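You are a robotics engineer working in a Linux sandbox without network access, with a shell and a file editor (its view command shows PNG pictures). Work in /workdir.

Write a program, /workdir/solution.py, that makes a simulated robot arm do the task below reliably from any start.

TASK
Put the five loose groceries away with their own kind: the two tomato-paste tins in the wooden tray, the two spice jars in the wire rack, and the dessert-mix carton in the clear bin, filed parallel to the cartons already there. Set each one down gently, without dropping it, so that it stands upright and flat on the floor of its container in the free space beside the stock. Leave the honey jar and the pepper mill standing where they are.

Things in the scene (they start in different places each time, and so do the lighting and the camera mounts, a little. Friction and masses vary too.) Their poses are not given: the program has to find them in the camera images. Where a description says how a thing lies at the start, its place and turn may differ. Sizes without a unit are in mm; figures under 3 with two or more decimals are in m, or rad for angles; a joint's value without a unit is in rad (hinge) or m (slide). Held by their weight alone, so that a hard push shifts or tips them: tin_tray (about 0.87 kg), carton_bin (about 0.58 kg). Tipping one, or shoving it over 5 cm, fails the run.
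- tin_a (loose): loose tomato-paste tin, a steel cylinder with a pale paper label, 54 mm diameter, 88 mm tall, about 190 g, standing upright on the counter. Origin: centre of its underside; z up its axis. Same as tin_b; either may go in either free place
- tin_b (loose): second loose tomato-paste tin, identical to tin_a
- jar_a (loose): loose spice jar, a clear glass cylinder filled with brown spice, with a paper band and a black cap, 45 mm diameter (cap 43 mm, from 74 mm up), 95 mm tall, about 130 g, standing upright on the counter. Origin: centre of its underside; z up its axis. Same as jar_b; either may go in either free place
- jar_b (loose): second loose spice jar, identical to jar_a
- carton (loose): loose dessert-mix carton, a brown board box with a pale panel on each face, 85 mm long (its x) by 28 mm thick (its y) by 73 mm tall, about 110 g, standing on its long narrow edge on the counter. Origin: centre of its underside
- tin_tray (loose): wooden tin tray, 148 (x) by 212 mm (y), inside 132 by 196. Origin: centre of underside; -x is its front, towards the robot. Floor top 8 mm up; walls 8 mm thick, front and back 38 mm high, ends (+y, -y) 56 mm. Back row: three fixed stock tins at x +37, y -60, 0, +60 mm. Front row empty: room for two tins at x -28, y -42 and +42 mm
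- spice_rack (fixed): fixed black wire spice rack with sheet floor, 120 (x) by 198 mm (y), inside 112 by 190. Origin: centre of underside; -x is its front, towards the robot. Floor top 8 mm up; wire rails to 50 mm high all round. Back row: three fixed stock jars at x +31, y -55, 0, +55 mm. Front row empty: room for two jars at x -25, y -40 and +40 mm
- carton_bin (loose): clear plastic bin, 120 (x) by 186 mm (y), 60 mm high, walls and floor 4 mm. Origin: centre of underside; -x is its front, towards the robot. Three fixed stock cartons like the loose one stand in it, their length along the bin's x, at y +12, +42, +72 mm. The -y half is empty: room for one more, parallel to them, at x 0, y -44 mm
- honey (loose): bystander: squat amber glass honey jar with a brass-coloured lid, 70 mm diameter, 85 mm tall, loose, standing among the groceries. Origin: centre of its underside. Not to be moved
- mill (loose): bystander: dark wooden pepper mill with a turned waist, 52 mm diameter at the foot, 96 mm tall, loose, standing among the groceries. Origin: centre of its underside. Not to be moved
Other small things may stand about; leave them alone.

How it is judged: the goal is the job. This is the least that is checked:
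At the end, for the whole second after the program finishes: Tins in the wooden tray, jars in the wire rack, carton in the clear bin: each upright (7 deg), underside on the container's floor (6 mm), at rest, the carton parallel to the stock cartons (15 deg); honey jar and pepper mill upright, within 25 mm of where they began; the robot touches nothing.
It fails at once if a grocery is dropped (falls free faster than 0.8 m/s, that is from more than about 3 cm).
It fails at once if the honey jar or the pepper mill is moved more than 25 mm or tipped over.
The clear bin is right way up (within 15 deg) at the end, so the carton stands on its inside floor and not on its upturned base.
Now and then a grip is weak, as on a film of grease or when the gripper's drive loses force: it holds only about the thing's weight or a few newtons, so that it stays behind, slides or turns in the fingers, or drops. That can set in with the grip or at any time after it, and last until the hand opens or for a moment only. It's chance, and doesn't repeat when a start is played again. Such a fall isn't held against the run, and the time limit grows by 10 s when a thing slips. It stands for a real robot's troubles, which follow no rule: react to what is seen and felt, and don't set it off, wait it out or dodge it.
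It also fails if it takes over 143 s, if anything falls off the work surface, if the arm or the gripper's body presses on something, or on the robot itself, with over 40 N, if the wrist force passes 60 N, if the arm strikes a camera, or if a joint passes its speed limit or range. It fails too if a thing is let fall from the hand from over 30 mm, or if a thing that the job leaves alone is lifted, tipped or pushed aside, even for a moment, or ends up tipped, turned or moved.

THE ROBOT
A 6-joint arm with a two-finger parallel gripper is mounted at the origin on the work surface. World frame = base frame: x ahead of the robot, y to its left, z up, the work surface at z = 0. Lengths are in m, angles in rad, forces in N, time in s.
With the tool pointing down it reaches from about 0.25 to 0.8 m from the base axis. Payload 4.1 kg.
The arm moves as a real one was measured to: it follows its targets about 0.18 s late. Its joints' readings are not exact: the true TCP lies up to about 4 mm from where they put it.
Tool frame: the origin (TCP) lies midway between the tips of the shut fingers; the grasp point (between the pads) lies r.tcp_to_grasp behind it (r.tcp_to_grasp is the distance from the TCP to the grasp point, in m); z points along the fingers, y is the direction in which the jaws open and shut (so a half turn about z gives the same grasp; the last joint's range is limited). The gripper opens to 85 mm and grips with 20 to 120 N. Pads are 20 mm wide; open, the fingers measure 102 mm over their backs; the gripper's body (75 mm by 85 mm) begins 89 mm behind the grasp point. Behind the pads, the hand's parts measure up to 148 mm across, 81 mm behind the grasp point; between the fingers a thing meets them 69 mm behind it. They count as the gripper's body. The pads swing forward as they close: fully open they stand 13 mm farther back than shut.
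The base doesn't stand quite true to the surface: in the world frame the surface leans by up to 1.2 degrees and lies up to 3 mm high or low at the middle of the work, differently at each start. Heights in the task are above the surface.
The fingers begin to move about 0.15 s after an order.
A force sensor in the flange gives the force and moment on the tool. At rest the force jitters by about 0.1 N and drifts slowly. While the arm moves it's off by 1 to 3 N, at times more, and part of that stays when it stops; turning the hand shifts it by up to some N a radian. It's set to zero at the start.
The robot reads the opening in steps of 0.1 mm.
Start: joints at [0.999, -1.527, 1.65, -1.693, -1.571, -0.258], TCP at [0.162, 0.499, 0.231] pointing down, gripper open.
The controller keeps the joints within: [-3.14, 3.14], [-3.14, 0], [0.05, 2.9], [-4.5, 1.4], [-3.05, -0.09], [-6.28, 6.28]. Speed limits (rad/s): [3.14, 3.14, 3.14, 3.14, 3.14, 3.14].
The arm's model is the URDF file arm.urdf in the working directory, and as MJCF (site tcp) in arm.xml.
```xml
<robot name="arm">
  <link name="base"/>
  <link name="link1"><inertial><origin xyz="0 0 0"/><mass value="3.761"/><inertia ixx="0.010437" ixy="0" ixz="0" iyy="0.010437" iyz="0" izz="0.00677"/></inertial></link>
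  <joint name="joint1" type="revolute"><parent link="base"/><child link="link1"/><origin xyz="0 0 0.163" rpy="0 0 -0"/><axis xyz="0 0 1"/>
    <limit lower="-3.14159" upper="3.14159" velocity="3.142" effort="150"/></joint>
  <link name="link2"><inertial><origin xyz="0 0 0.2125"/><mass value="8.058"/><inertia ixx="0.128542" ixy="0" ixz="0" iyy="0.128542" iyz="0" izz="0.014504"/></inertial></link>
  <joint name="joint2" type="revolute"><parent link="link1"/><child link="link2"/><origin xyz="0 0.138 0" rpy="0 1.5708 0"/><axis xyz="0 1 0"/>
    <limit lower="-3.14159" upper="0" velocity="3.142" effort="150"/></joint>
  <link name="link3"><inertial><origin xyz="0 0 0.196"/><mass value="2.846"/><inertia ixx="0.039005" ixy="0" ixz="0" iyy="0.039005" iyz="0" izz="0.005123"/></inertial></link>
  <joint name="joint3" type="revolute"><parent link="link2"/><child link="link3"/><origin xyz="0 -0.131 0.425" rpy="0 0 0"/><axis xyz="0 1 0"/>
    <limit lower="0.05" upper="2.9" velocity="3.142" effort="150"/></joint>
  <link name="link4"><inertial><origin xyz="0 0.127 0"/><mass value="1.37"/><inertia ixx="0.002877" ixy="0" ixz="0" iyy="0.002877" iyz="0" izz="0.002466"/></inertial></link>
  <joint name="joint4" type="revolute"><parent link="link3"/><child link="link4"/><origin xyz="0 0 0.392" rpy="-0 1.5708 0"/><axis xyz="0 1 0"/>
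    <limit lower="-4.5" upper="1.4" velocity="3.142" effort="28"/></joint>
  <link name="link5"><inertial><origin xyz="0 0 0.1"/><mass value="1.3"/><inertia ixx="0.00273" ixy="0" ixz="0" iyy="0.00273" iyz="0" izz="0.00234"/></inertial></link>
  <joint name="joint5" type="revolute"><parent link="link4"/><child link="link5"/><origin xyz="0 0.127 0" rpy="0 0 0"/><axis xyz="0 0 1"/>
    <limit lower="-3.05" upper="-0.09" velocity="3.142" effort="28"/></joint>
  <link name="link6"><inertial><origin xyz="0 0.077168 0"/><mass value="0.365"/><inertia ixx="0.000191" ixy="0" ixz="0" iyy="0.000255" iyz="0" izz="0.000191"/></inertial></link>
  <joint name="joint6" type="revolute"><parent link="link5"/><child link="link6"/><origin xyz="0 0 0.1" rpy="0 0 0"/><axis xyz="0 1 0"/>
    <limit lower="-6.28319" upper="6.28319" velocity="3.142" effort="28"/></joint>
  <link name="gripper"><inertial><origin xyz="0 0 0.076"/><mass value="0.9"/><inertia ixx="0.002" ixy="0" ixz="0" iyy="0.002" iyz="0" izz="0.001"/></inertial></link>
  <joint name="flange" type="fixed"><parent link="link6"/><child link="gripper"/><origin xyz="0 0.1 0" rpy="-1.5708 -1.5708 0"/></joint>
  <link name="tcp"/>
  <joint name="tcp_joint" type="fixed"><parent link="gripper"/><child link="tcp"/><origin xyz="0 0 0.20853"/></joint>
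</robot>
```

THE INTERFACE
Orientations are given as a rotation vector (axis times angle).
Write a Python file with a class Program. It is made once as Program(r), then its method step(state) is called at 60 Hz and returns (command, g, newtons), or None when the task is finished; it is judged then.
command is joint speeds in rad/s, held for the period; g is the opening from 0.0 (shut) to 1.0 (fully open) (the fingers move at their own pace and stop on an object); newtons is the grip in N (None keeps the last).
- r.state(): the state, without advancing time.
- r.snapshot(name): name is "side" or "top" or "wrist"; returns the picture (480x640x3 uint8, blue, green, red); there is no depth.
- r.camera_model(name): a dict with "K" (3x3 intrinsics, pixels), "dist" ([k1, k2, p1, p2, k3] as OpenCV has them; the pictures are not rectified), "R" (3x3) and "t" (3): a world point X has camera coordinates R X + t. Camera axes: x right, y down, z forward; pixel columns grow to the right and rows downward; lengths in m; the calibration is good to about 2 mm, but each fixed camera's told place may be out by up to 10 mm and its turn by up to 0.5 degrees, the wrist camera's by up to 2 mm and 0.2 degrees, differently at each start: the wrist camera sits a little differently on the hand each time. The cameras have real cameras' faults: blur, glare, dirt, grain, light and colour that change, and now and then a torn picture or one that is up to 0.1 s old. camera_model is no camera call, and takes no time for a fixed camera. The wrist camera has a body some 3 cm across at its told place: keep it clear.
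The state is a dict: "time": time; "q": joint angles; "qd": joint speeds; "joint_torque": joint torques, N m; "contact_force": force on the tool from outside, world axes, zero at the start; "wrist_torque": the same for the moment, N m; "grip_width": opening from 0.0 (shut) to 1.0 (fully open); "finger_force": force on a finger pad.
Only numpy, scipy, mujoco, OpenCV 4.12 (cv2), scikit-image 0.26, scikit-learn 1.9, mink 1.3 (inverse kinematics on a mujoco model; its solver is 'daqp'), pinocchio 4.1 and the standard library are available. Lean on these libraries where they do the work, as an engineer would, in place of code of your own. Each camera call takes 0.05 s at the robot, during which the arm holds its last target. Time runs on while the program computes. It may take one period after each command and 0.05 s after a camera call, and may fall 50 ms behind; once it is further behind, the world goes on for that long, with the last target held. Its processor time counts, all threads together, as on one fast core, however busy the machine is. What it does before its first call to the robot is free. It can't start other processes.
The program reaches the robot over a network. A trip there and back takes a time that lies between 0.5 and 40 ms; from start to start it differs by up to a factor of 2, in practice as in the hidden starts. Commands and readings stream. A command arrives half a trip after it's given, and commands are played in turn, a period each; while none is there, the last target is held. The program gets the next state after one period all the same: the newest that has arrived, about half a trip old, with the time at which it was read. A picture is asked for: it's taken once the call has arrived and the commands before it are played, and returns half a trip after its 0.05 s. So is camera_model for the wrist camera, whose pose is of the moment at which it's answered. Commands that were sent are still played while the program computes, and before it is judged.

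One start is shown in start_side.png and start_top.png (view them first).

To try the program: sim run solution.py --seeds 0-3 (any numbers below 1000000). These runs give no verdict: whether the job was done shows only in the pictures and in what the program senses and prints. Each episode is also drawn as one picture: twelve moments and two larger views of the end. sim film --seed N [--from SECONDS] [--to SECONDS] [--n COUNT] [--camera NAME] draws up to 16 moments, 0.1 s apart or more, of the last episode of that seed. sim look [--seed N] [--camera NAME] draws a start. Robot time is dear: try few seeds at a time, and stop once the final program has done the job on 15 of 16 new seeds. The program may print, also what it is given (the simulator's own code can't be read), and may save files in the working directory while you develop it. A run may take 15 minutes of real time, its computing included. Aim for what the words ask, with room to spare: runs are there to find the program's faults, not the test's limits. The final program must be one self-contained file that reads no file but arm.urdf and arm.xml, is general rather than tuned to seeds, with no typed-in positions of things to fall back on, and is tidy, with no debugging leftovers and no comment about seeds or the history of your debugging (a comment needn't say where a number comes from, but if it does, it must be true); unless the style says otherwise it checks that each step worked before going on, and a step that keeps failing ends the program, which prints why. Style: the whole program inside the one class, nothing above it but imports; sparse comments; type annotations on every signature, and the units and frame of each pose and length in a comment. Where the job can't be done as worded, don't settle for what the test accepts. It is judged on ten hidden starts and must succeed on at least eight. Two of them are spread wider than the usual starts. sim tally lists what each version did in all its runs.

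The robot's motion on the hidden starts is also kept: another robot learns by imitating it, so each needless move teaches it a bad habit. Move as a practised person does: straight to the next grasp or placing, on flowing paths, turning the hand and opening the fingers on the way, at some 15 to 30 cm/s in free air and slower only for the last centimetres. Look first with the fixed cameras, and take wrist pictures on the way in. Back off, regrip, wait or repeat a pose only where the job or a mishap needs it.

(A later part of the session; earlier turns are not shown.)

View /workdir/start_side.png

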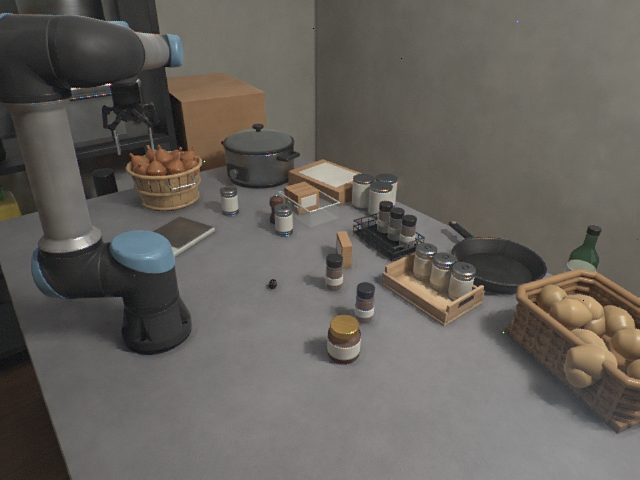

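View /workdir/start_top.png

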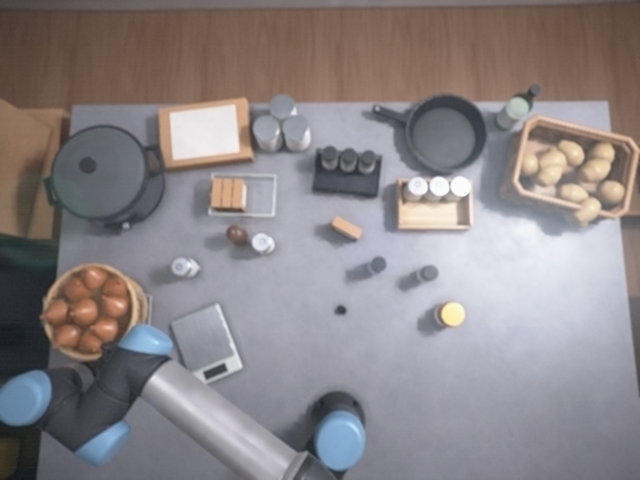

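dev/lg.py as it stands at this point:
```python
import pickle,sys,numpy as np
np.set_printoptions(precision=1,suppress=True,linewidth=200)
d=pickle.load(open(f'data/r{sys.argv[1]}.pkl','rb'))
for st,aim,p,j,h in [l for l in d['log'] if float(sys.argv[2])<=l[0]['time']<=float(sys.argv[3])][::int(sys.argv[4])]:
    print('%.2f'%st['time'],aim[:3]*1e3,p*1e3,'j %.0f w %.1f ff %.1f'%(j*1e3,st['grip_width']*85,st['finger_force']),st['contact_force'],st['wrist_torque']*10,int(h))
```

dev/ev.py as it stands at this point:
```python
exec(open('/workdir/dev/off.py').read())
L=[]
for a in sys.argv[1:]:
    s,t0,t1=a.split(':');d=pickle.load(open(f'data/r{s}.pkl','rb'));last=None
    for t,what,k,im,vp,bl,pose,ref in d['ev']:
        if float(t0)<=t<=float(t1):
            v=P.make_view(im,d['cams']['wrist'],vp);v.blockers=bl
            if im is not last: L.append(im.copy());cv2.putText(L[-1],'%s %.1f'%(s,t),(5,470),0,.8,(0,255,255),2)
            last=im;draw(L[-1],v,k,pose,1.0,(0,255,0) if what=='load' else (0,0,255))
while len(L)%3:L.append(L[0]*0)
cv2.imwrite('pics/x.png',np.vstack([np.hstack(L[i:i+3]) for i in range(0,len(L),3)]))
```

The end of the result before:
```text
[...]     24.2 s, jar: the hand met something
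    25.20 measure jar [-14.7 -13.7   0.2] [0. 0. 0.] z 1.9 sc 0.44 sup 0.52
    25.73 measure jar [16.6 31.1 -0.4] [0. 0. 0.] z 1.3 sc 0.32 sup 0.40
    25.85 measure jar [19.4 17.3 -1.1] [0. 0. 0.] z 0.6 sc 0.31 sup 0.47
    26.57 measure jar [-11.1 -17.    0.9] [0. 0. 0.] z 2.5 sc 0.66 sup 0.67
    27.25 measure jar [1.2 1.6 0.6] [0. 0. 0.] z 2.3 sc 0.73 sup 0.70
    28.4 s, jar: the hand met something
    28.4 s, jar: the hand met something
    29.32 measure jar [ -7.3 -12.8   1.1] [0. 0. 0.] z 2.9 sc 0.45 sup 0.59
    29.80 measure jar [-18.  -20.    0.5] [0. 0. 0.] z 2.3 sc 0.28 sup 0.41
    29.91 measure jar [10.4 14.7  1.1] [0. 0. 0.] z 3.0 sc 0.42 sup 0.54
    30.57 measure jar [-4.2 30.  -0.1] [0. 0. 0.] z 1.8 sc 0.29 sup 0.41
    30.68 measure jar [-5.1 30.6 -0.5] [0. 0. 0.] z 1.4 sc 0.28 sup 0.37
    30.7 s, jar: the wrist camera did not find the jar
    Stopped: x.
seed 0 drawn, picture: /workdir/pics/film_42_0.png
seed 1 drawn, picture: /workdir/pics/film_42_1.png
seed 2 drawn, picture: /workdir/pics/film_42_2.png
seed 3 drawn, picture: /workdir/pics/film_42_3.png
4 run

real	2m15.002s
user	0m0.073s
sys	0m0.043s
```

```bash
cd /workdir; python3 dev/lg.py 0 12.0 12.4 2; python3 dev/lg.py 3 12.85 14.5 3;python3 dev/lg.py 3 20.4 21.1 2; python3 dev/lg.py 3 24.05 24.4 2; python3 dev/ev.py 3:8:23.5 1:10:11.1 0:7:7.15
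```

View /workdir/pics/x.png

```text
12.00 [428.5 109.7  42.5] [428.5 109.7  44.9] j 0 w 80.0 ff 0.0 [ 7.2 -8.3 -0.9] [-2.8 -2.6 -0.8] 0
12.03 [428.5 109.7  42.5] [428.5 109.7  44.2] j 0 w 80.0 ff 0.0 [ 7.  -8.5 -1. ] [-2.8 -2.5 -0.9] 0
12.07 [428.5 109.7  42.5] [428.5 109.7  43.6] j 0 w 77.6 ff 0.0 [ 7.4 -8.3 -0.9] [-2.8 -2.6 -0.9] 0
12.10 [428.5 109.7  42.5] [428.5 109.7  43.3] j 0 w 72.8 ff 0.0 [ 7.  -8.1 -0.7] [-2.8 -2.6 -0.9] 0
12.13 [428.5 109.7  42.5] [428.5 109.7  43. ] j 0 w 67.9 ff 0.0 [ 7.1 -7.9 -0.6] [-2.6 -2.6 -0.8] 0
12.17 [428.5 109.7  42.5] [428.5 109.7  42.8] j 0 w 62.9 ff 0.0 [ 7.1 -8.  -0.6] [-2.7 -2.5 -0.9] 0
12.20 [428.5 109.7  42.5] [428.5 109.7  42.7] j 0 w 57.9 ff 0.0 [ 7.3 -7.8 -0.4] [-2.7 -2.6 -0.9] 0
12.23 [428.5 109.7  42.5] [428.6 109.6  42.7] j 0 w 53.1 ff 17.9 [ 1.5 -6.  26.6] [ 5.9 10.9 -0.6] 0
12.27 [428.9 109.7  43.1] [429.2 109.7  43.2] j 0 w 52.2 ff 41.6 [ 5.8 -7.6  7.7] [ 0.1  0.8 -0.5] 0
12.30 [429.  109.7  43.3] [429.1 109.7  43.1] j 0 w 52.2 ff 41.6 [ 5.3 -7.3 10.7] [-0.2  0.7 -0.6] 0
12.33 [429.  109.7  44. ] [429.1 109.7  43.2] j 0 w 52.2 ff 41.7 [ 5.6 -7.2  9.7] [-0.3  0.7 -0.6] 0
12.37 [429.  109.7  45.2] [429.1 109.7  43.2] j 0 w 52.2 ff 41.5 [ 6.  -7.2  6.9] [-0.5 -0.4 -0.6] 0
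12.40 [429.  109.7  47.1] [429.1 109.7  43.3] j 0 w 52.2 ff 41.1 [ 6.2 -7.   2.7] [-0.7 -2.5 -0.9] 0
12.85 [ 424.9 -445.4   44.7] [ 424.9 -445.4   45. ] j 0 w 60.4 ff 0.0 [-0.3 -2.6 -0.8] [-0.4 -0.  -0.3] 0
12.90 [ 424.9 -445.4   44.7] [ 424.9 -445.5   44.9] j 0 w 53.1 ff 11.2 [-0.8  7.1 14. ] [20.5  1.9 -0.3] 0
12.95 [ 424.9 -445.4   44.7] [ 425.2 -445.8   45.4] j 0 w 51.6 ff 43.7 [ 0.4 -2.3  4.3] [ 1.2 -0.1 -0.3] 0
13.00 [ 424.9 -445.4   44.8] [ 425.2 -445.8   45.4] j 0 w 51.6 ff 43.8 [ 0.5 -2.4  6. ] [ 2.  -0.  -0.1] 1
13.05 [ 424.9 -445.4   45.7] [ 425.2 -445.8   45.4] j 0 w 51.6 ff 43.8 [ 0.5 -2.4  6.2] [ 2.1  0.2 -0.1] 1
13.10 [ 424.9 -445.4   47.7] [ 425.1 -445.8   45.4] j 0 w 51.6 ff 43.8 [ 0.5 -2.8  4.9] [ 0.7 -0.6 -0.3] 1
13.15 [ 424.9 -445.4   51.4] [ 425.1 -445.7   45.5] j 0 w 51.6 ff 43.2 [ 0.8 -3.2 -0.9] [-1.4 -0.9 -0.2] 1
13.20 [ 424.9 -445.4   56.9] [ 424.8 -445.3   45.8] j 0 w 51.6 ff 42.9 [ 0.3 -2.3 -3.9] [-0.2 -0.3 -0.1] 1
13.25 [ 424.9 -445.4   64.2] [ 424.7 -445.2   47.2] j 0 w 51.6 ff 42.9 [-0.1 -2.9 -4.2] [-0.4 -0.3 -0.2] 1
13.30 [ 424.9 -445.4   73.2] [ 424.7 -445.1   50. ] j 0 w 51.6 ff 42.9 [-0.4 -2.5 -4.4] [-0.3 -0.4 -0.2] 1
13.35 [ 424.9 -445.4   83.3] [ 424.7 -445.1   54.2] j 0 w 51.6 ff 42.9 [ 0.3 -2.9 -4.1] [-0.4 -0.3 -0.3] 1
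13.40 [ 424.9 -445.4   94.2] [ 424.7 -445.2   60. ] j 0 w 51.6 ff 42.9 [-0.6 -2.7 -3.5] [-0.3 -0.3 -0.3] 1
13.45 [ 424.9 -445.4  105.2] [ 424.8 -445.2   67.3] j 0 w 51.6 ff 42.4 [ 0.  -2.6 -3.9] [-0.4 -0.4 -0.2] 1
13.50 [ 424.9 -445.4  109.8] [ 424.8 -445.3   75.9] j 0 w 53.0 ff 14.4 [ 1.  -1.3 -2.7] [-0.4 -0.3 -0.2] 1
13.55 [ 424.9 -445.3   89.6] [ 424.9 -445.4   85.5] j 0 w 50.9 ff 50.4 [-0.5 -2.2 -5.2] [ 1.   0.  -0.2] 1
13.60 [ 424.8 -445.3   74.8] [ 425.2 -445.8   93.8] j 0 w 50.9 ff 50.3 [ 0.4 -3.1 -0.3] [-0.4 -0.3 -0.1] 1
13.65 [ 424.8 -445.3   73. ] [ 425.5 -446.3   95.5] j 0 w 50.9 ff 50.3 [ 1.2 -2.1  1.9] [-0.7 -0.7 -0.1] 1
13.70 [ 424.8 -445.3   70.3] [ 425.3 -446.    90.4] j 0 w 50.9 ff 50.3 [ 0.2 -2.6 -2.5] [-0.5 -0.5 -0.2] 1
13.75 [ 424.8 -445.3   67.1] [ 424.9 -445.5   84.1] j 0 w 50.9 ff 50.3 [-1.4 -3.2 -2.3] [-0.2 -0.1 -0.4] 1
13.80 [ 424.8 -445.3   63.5] [ 424.8 -445.3   78.9] j 0 w 50.9 ff 50.3 [-0.3 -2.3 -2.4] [-0.3 -0.4 -0.2] 1
13.85 [ 424.8 -445.3   59.9] [ 424.8 -445.2   74.6] j 0 w 50.9 ff 50.3 [ 0.3 -3.4 -3.7] [-0.4 -0.4 -0.2] 1
13.90 [ 424.8 -445.3   56.7] [ 424.8 -445.2   70.7] j 0 w 50.9 ff 50.3 [-0.5 -2.4 -3.5] [-0.3 -0.2 -0.2] 1
13.95 [ 424.8 -445.3   54.1] [ 424.7 -445.3   66.9] j 0 w 50.9 ff 50.3 [ 0.1 -2.1 -2.7] [-0.4 -0.4 -0.1] 1
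14.00 [ 424.8 -445.3   52.3] [ 424.7 -445.2   63.3] j 0 w 50.9 ff 50.3 [ 0.1 -2.  -2.7] [-0.4 -0.6 -0.2] 1
14.05 [ 424.8 -445.3   50.9] [ 424.7 -445.2   60. ] j 0 w 50.9 ff 50.3 [-1.  -1.8 -2.7] [-0.3 -0.4 -0.2] 1
14.10 [ 424.8 -445.3   49.7] [ 424.7 -445.1   57.1] j 0 w 50.9 ff 50.3 [-0.2 -1.9 -3.2] [-0.2 -0.4 -0.2] 1
14.15 [ 424.8 -445.3   48.4] [ 424.7 -445.2   54.8] j 0 w 50.9 ff 50.3 [-0.5 -2.2 -2.8] [-0.4 -0.4 -0.2] 1
14.20 [ 424.8 -445.3   47.2] [ 424.7 -445.2   52.9] j 0 w 50.9 ff 50.3 [ 0.5 -2.1 -3.3] [-0.3 -0.5 -0.2] 1
14.25 [ 424.7 -445.2   52.3] [ 425.1 -445.7   52.2] j 67 w 50.9 ff 53.1 [-2.8  1.8 26.9] [20.5  9.8  0.2] 0
14.30 [ 424.7 -445.2   52.3] [ 425.5 -446.2   52.2] j 67 w 50.9 ff 53.7 [-2.4  1.8 31.2] [22.8 10.   0.3] 0
14.35 [ 424.7 -445.2   52.3] [ 425.4 -446.1   52.4] j 67 w 50.9 ff 52.3 [-0.5 -1.  17.3] [10.2  4.   0.1] 0
14.40 [ 424.7 -445.2   52.3] [ 425.2 -445.8   52.3] j 67 w 53.3 ff 8.0 [ 0.5 -2.9 -3.2] [-0.2 -0.8 -0.2] 0
14.45 [ 424.9 -445.4   51.9] [ 424.8 -445.3   51.8] j 67 w 60.5 ff 0.0 [ 0.1 -2.7 -1.4] [-0.3  0.1 -0.2] 0
14.50 [ 424.9 -445.4   52.5] [ 424.7 -445.3   51.9] j 67 w 66.5 ff 0.0 [ 0.1 -2.5 -1.1] [-0.3 -0.2 -0.2] 0
20.40 [588.5 -49.3  66. ] [588.6 -49.4  89.4] j 0 w 51.6 ff 43.1 [ 0.1 -2.5 -3.6] [-0.2 -0.4 -0.3] 1
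20.43 [588.5 -49.3  63.6] [588.6 -49.4  84.9] j 0 w 51.6 ff 43.1 [ 0.5 -2.9 -3.4] [-0.2 -0.4 -0.1] 1
20.47 [588.5 -49.3  61.6] [588.5 -49.4  80.7] j 0 w 51.6 ff 43.1 [ 0.2 -3.  -3.3] [-0.2 -0.4 -0.3] 1
20.50 [588.5 -49.3  60.1] [588.5 -49.4  76.8] j 0 w 51.6 ff 43.1 [ 0.2 -2.4 -2.8] [-0.2 -0.4 -0.3] 1
20.53 [588.5 -49.3  58.9] [588.4 -49.3  73.2] j 0 w 51.6 ff 43.1 [ 0.5 -3.1 -2.7] [-0.3 -0.4 -0.2] 1
20.57 [588.5 -49.3  57.9] [588.4 -49.4  70.1] j 0 w 51.6 ff 43.1 [ 1.4 -2.5 -3.2] [-0.3 -0.5 -0.1] 1
20.60 [588.5 -49.3  57. ] [588.4 -49.3  67.4] j 0 w 51.6 ff 43.1 [ 0.4 -2.6 -3.1] [-0.2 -0.4 -0.2] 1
20.63 [588.5 -49.3  56.2] [588.3 -49.3  65. ] j 0 w 51.6 ff 43.1 [ 0.3 -2.3 -3.9] [-0.2 -0.3 -0.2] 1
20.67 [588.5 -49.3  55.4] [588.3 -49.3  63. ] j 0 w 51.6 ff 43.1 [-0.2 -3.  -3. ] [-0.3 -0.3 -0.2] 1
20.70 [588.5 -49.3  54.5] [588.3 -49.3  61.3] j 0 w 51.6 ff 43.1 [-0.7 -2.8 -2.9] [-0.2 -0.4 -0.2] 1
20.73 [588.5 -49.3  53.7] [588.3 -49.3  59.9] j 0 w 51.6 ff 43.1 [-0.8 -2.7 -2.5] [-0.2 -0.4 -0.3] 1
20.77 [588.5 -49.4  55.1] [588.4 -49.4  58.6] j 68 w 51.6 ff 45.8 [-2.6 -4.6 21.2] [0.1 7.9 0.4] 0
20.80 [588.4 -49.4  58.6] [589.  -49.5  58.4] j 68 w 51.6 ff 46.1 [-6.3 -1.5 29.4] [ 8.9 21.7  0.6] 0
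20.83 [588.4 -49.4  58.6] [589.5 -49.6  58.3] j 68 w 51.6 ff 46.8 [-7.7 -1.2 36.1] [10.6 25.8  0.5] 0
20.87 [588.4 -49.4  58.6] [589.7 -49.7  58.5] j 68 w 51.6 ff 46.1 [-5.6 -1.3 27.9] [ 8.9 20.   0.5] 0
20.90 [588.4 -49.4  58.6] [589.5 -49.6  58.6] j 68 w 51.6 ff 45.1 [-2.2 -2.2 18. ] [5.7 9.6 0.2] 0
20.93 [588.4 -49.4  58.6] [589.4 -49.6  58.7] j 68 w 52.2 ff 31.8 [ 0.7 -2.   3. ] [ 1.6  0.6 -0.1] 0
20.97 [588.4 -49.4  58.6] [588.8 -49.5  58.3] j 68 w 56.4 ff 0.0 [ 0.3 -2.2 -1.4] [-0.3  0.4 -0.1] 0
21.07 [588.4 -49.4  58.7] [588.4 -49.4  58.2] j 68 w 67.4 ff 0.0 [ 0.4 -2.5 -1.2] [-0.2 -0.1 -0.2] 0
21.10 [588.4 -49.4  58.9] [588.4 -49.4  58.4] j 68 w 67.5 ff 0.0 [ 0.2 -2.4 -0.9] [-0.3 -0.1 -0.1] 0
24.05 [ 426.6 -315.1   50.7] [ 426.5 -315.1   51.7] j 0 w 68.6 ff 0.0 [ 1.3 -2.3 -0.5] [-0.4 -0.3 -0.2] 0
24.08 [ 426.6 -315.1   50.7] [ 426.5 -315.1   51.4] j 0 w 63.8 ff 0.0 [ 1.1 -1.9 -0.8] [-0.4 -0.3 -0.2] 0
24.12 [ 426.6 -315.1   50.7] [ 426.5 -315.1   51.2] j 0 w 58.9 ff 0.0 [ 0.7 -1.9 -1.1] [-0.3 -0.3 -0.1] 0
24.15 [ 426.6 -315.1   50.7] [ 426.6 -315.1   51. ] j 0 w 54.0 ff 0.0 [ 0.5 -2.  -1.1] [-0.3 -0.2 -0.1] 0
24.18 [ 426.6 -315.1   50.7] [ 426.6 -315.1   50.9] j 0 w 48.9 ff 0.0 [ 0.3 -2.  -1. ] [-0.4 -0.3 -0.2] 0
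24.22 [ 426.6 -315.1   50.7] [ 426.6 -315.2   50.9] j 0 w 44.0 ff 7.4 [-0.3  4.9  8.4] [13.8  1.7 -0.2] 0
24.25 [ 426.7 -315.3   51. ] [ 426.9 -315.6   51.4] j 0 w 41.7 ff 41.3 [-0.5 -1.   8.3] [ 2.9  3.  -0.1] 0
24.28 [ 426.9 -315.6   51.5] [ 426.9 -315.5   51.4] j 0 w 41.7 ff 41.3 [-0.1 -1.5  8.4] [ 2.3  2.1 -0.1] 0
24.32 [ 426.9 -315.6   52. ] [ 426.9 -315.5   51.4] j 0 w 41.7 ff 41.3 [-0.2 -1.4  7.9] [ 2.5  2.  -0. ] 0
24.35 [ 426.9 -315.6   52.9] [ 426.9 -315.6   51.4] j 0 w 41.7 ff 41.1 [ 0.1 -1.4  5.4] [ 1.4  1.2 -0.1] 0
24.38 [ 426.9 -315.6   54.5] [ 426.9 -315.5   51.5] j 0 w 41.7 ff 40.8 [ 0.2 -1.4  2.4] [ 0.5  0.2 -0.1] 0
```

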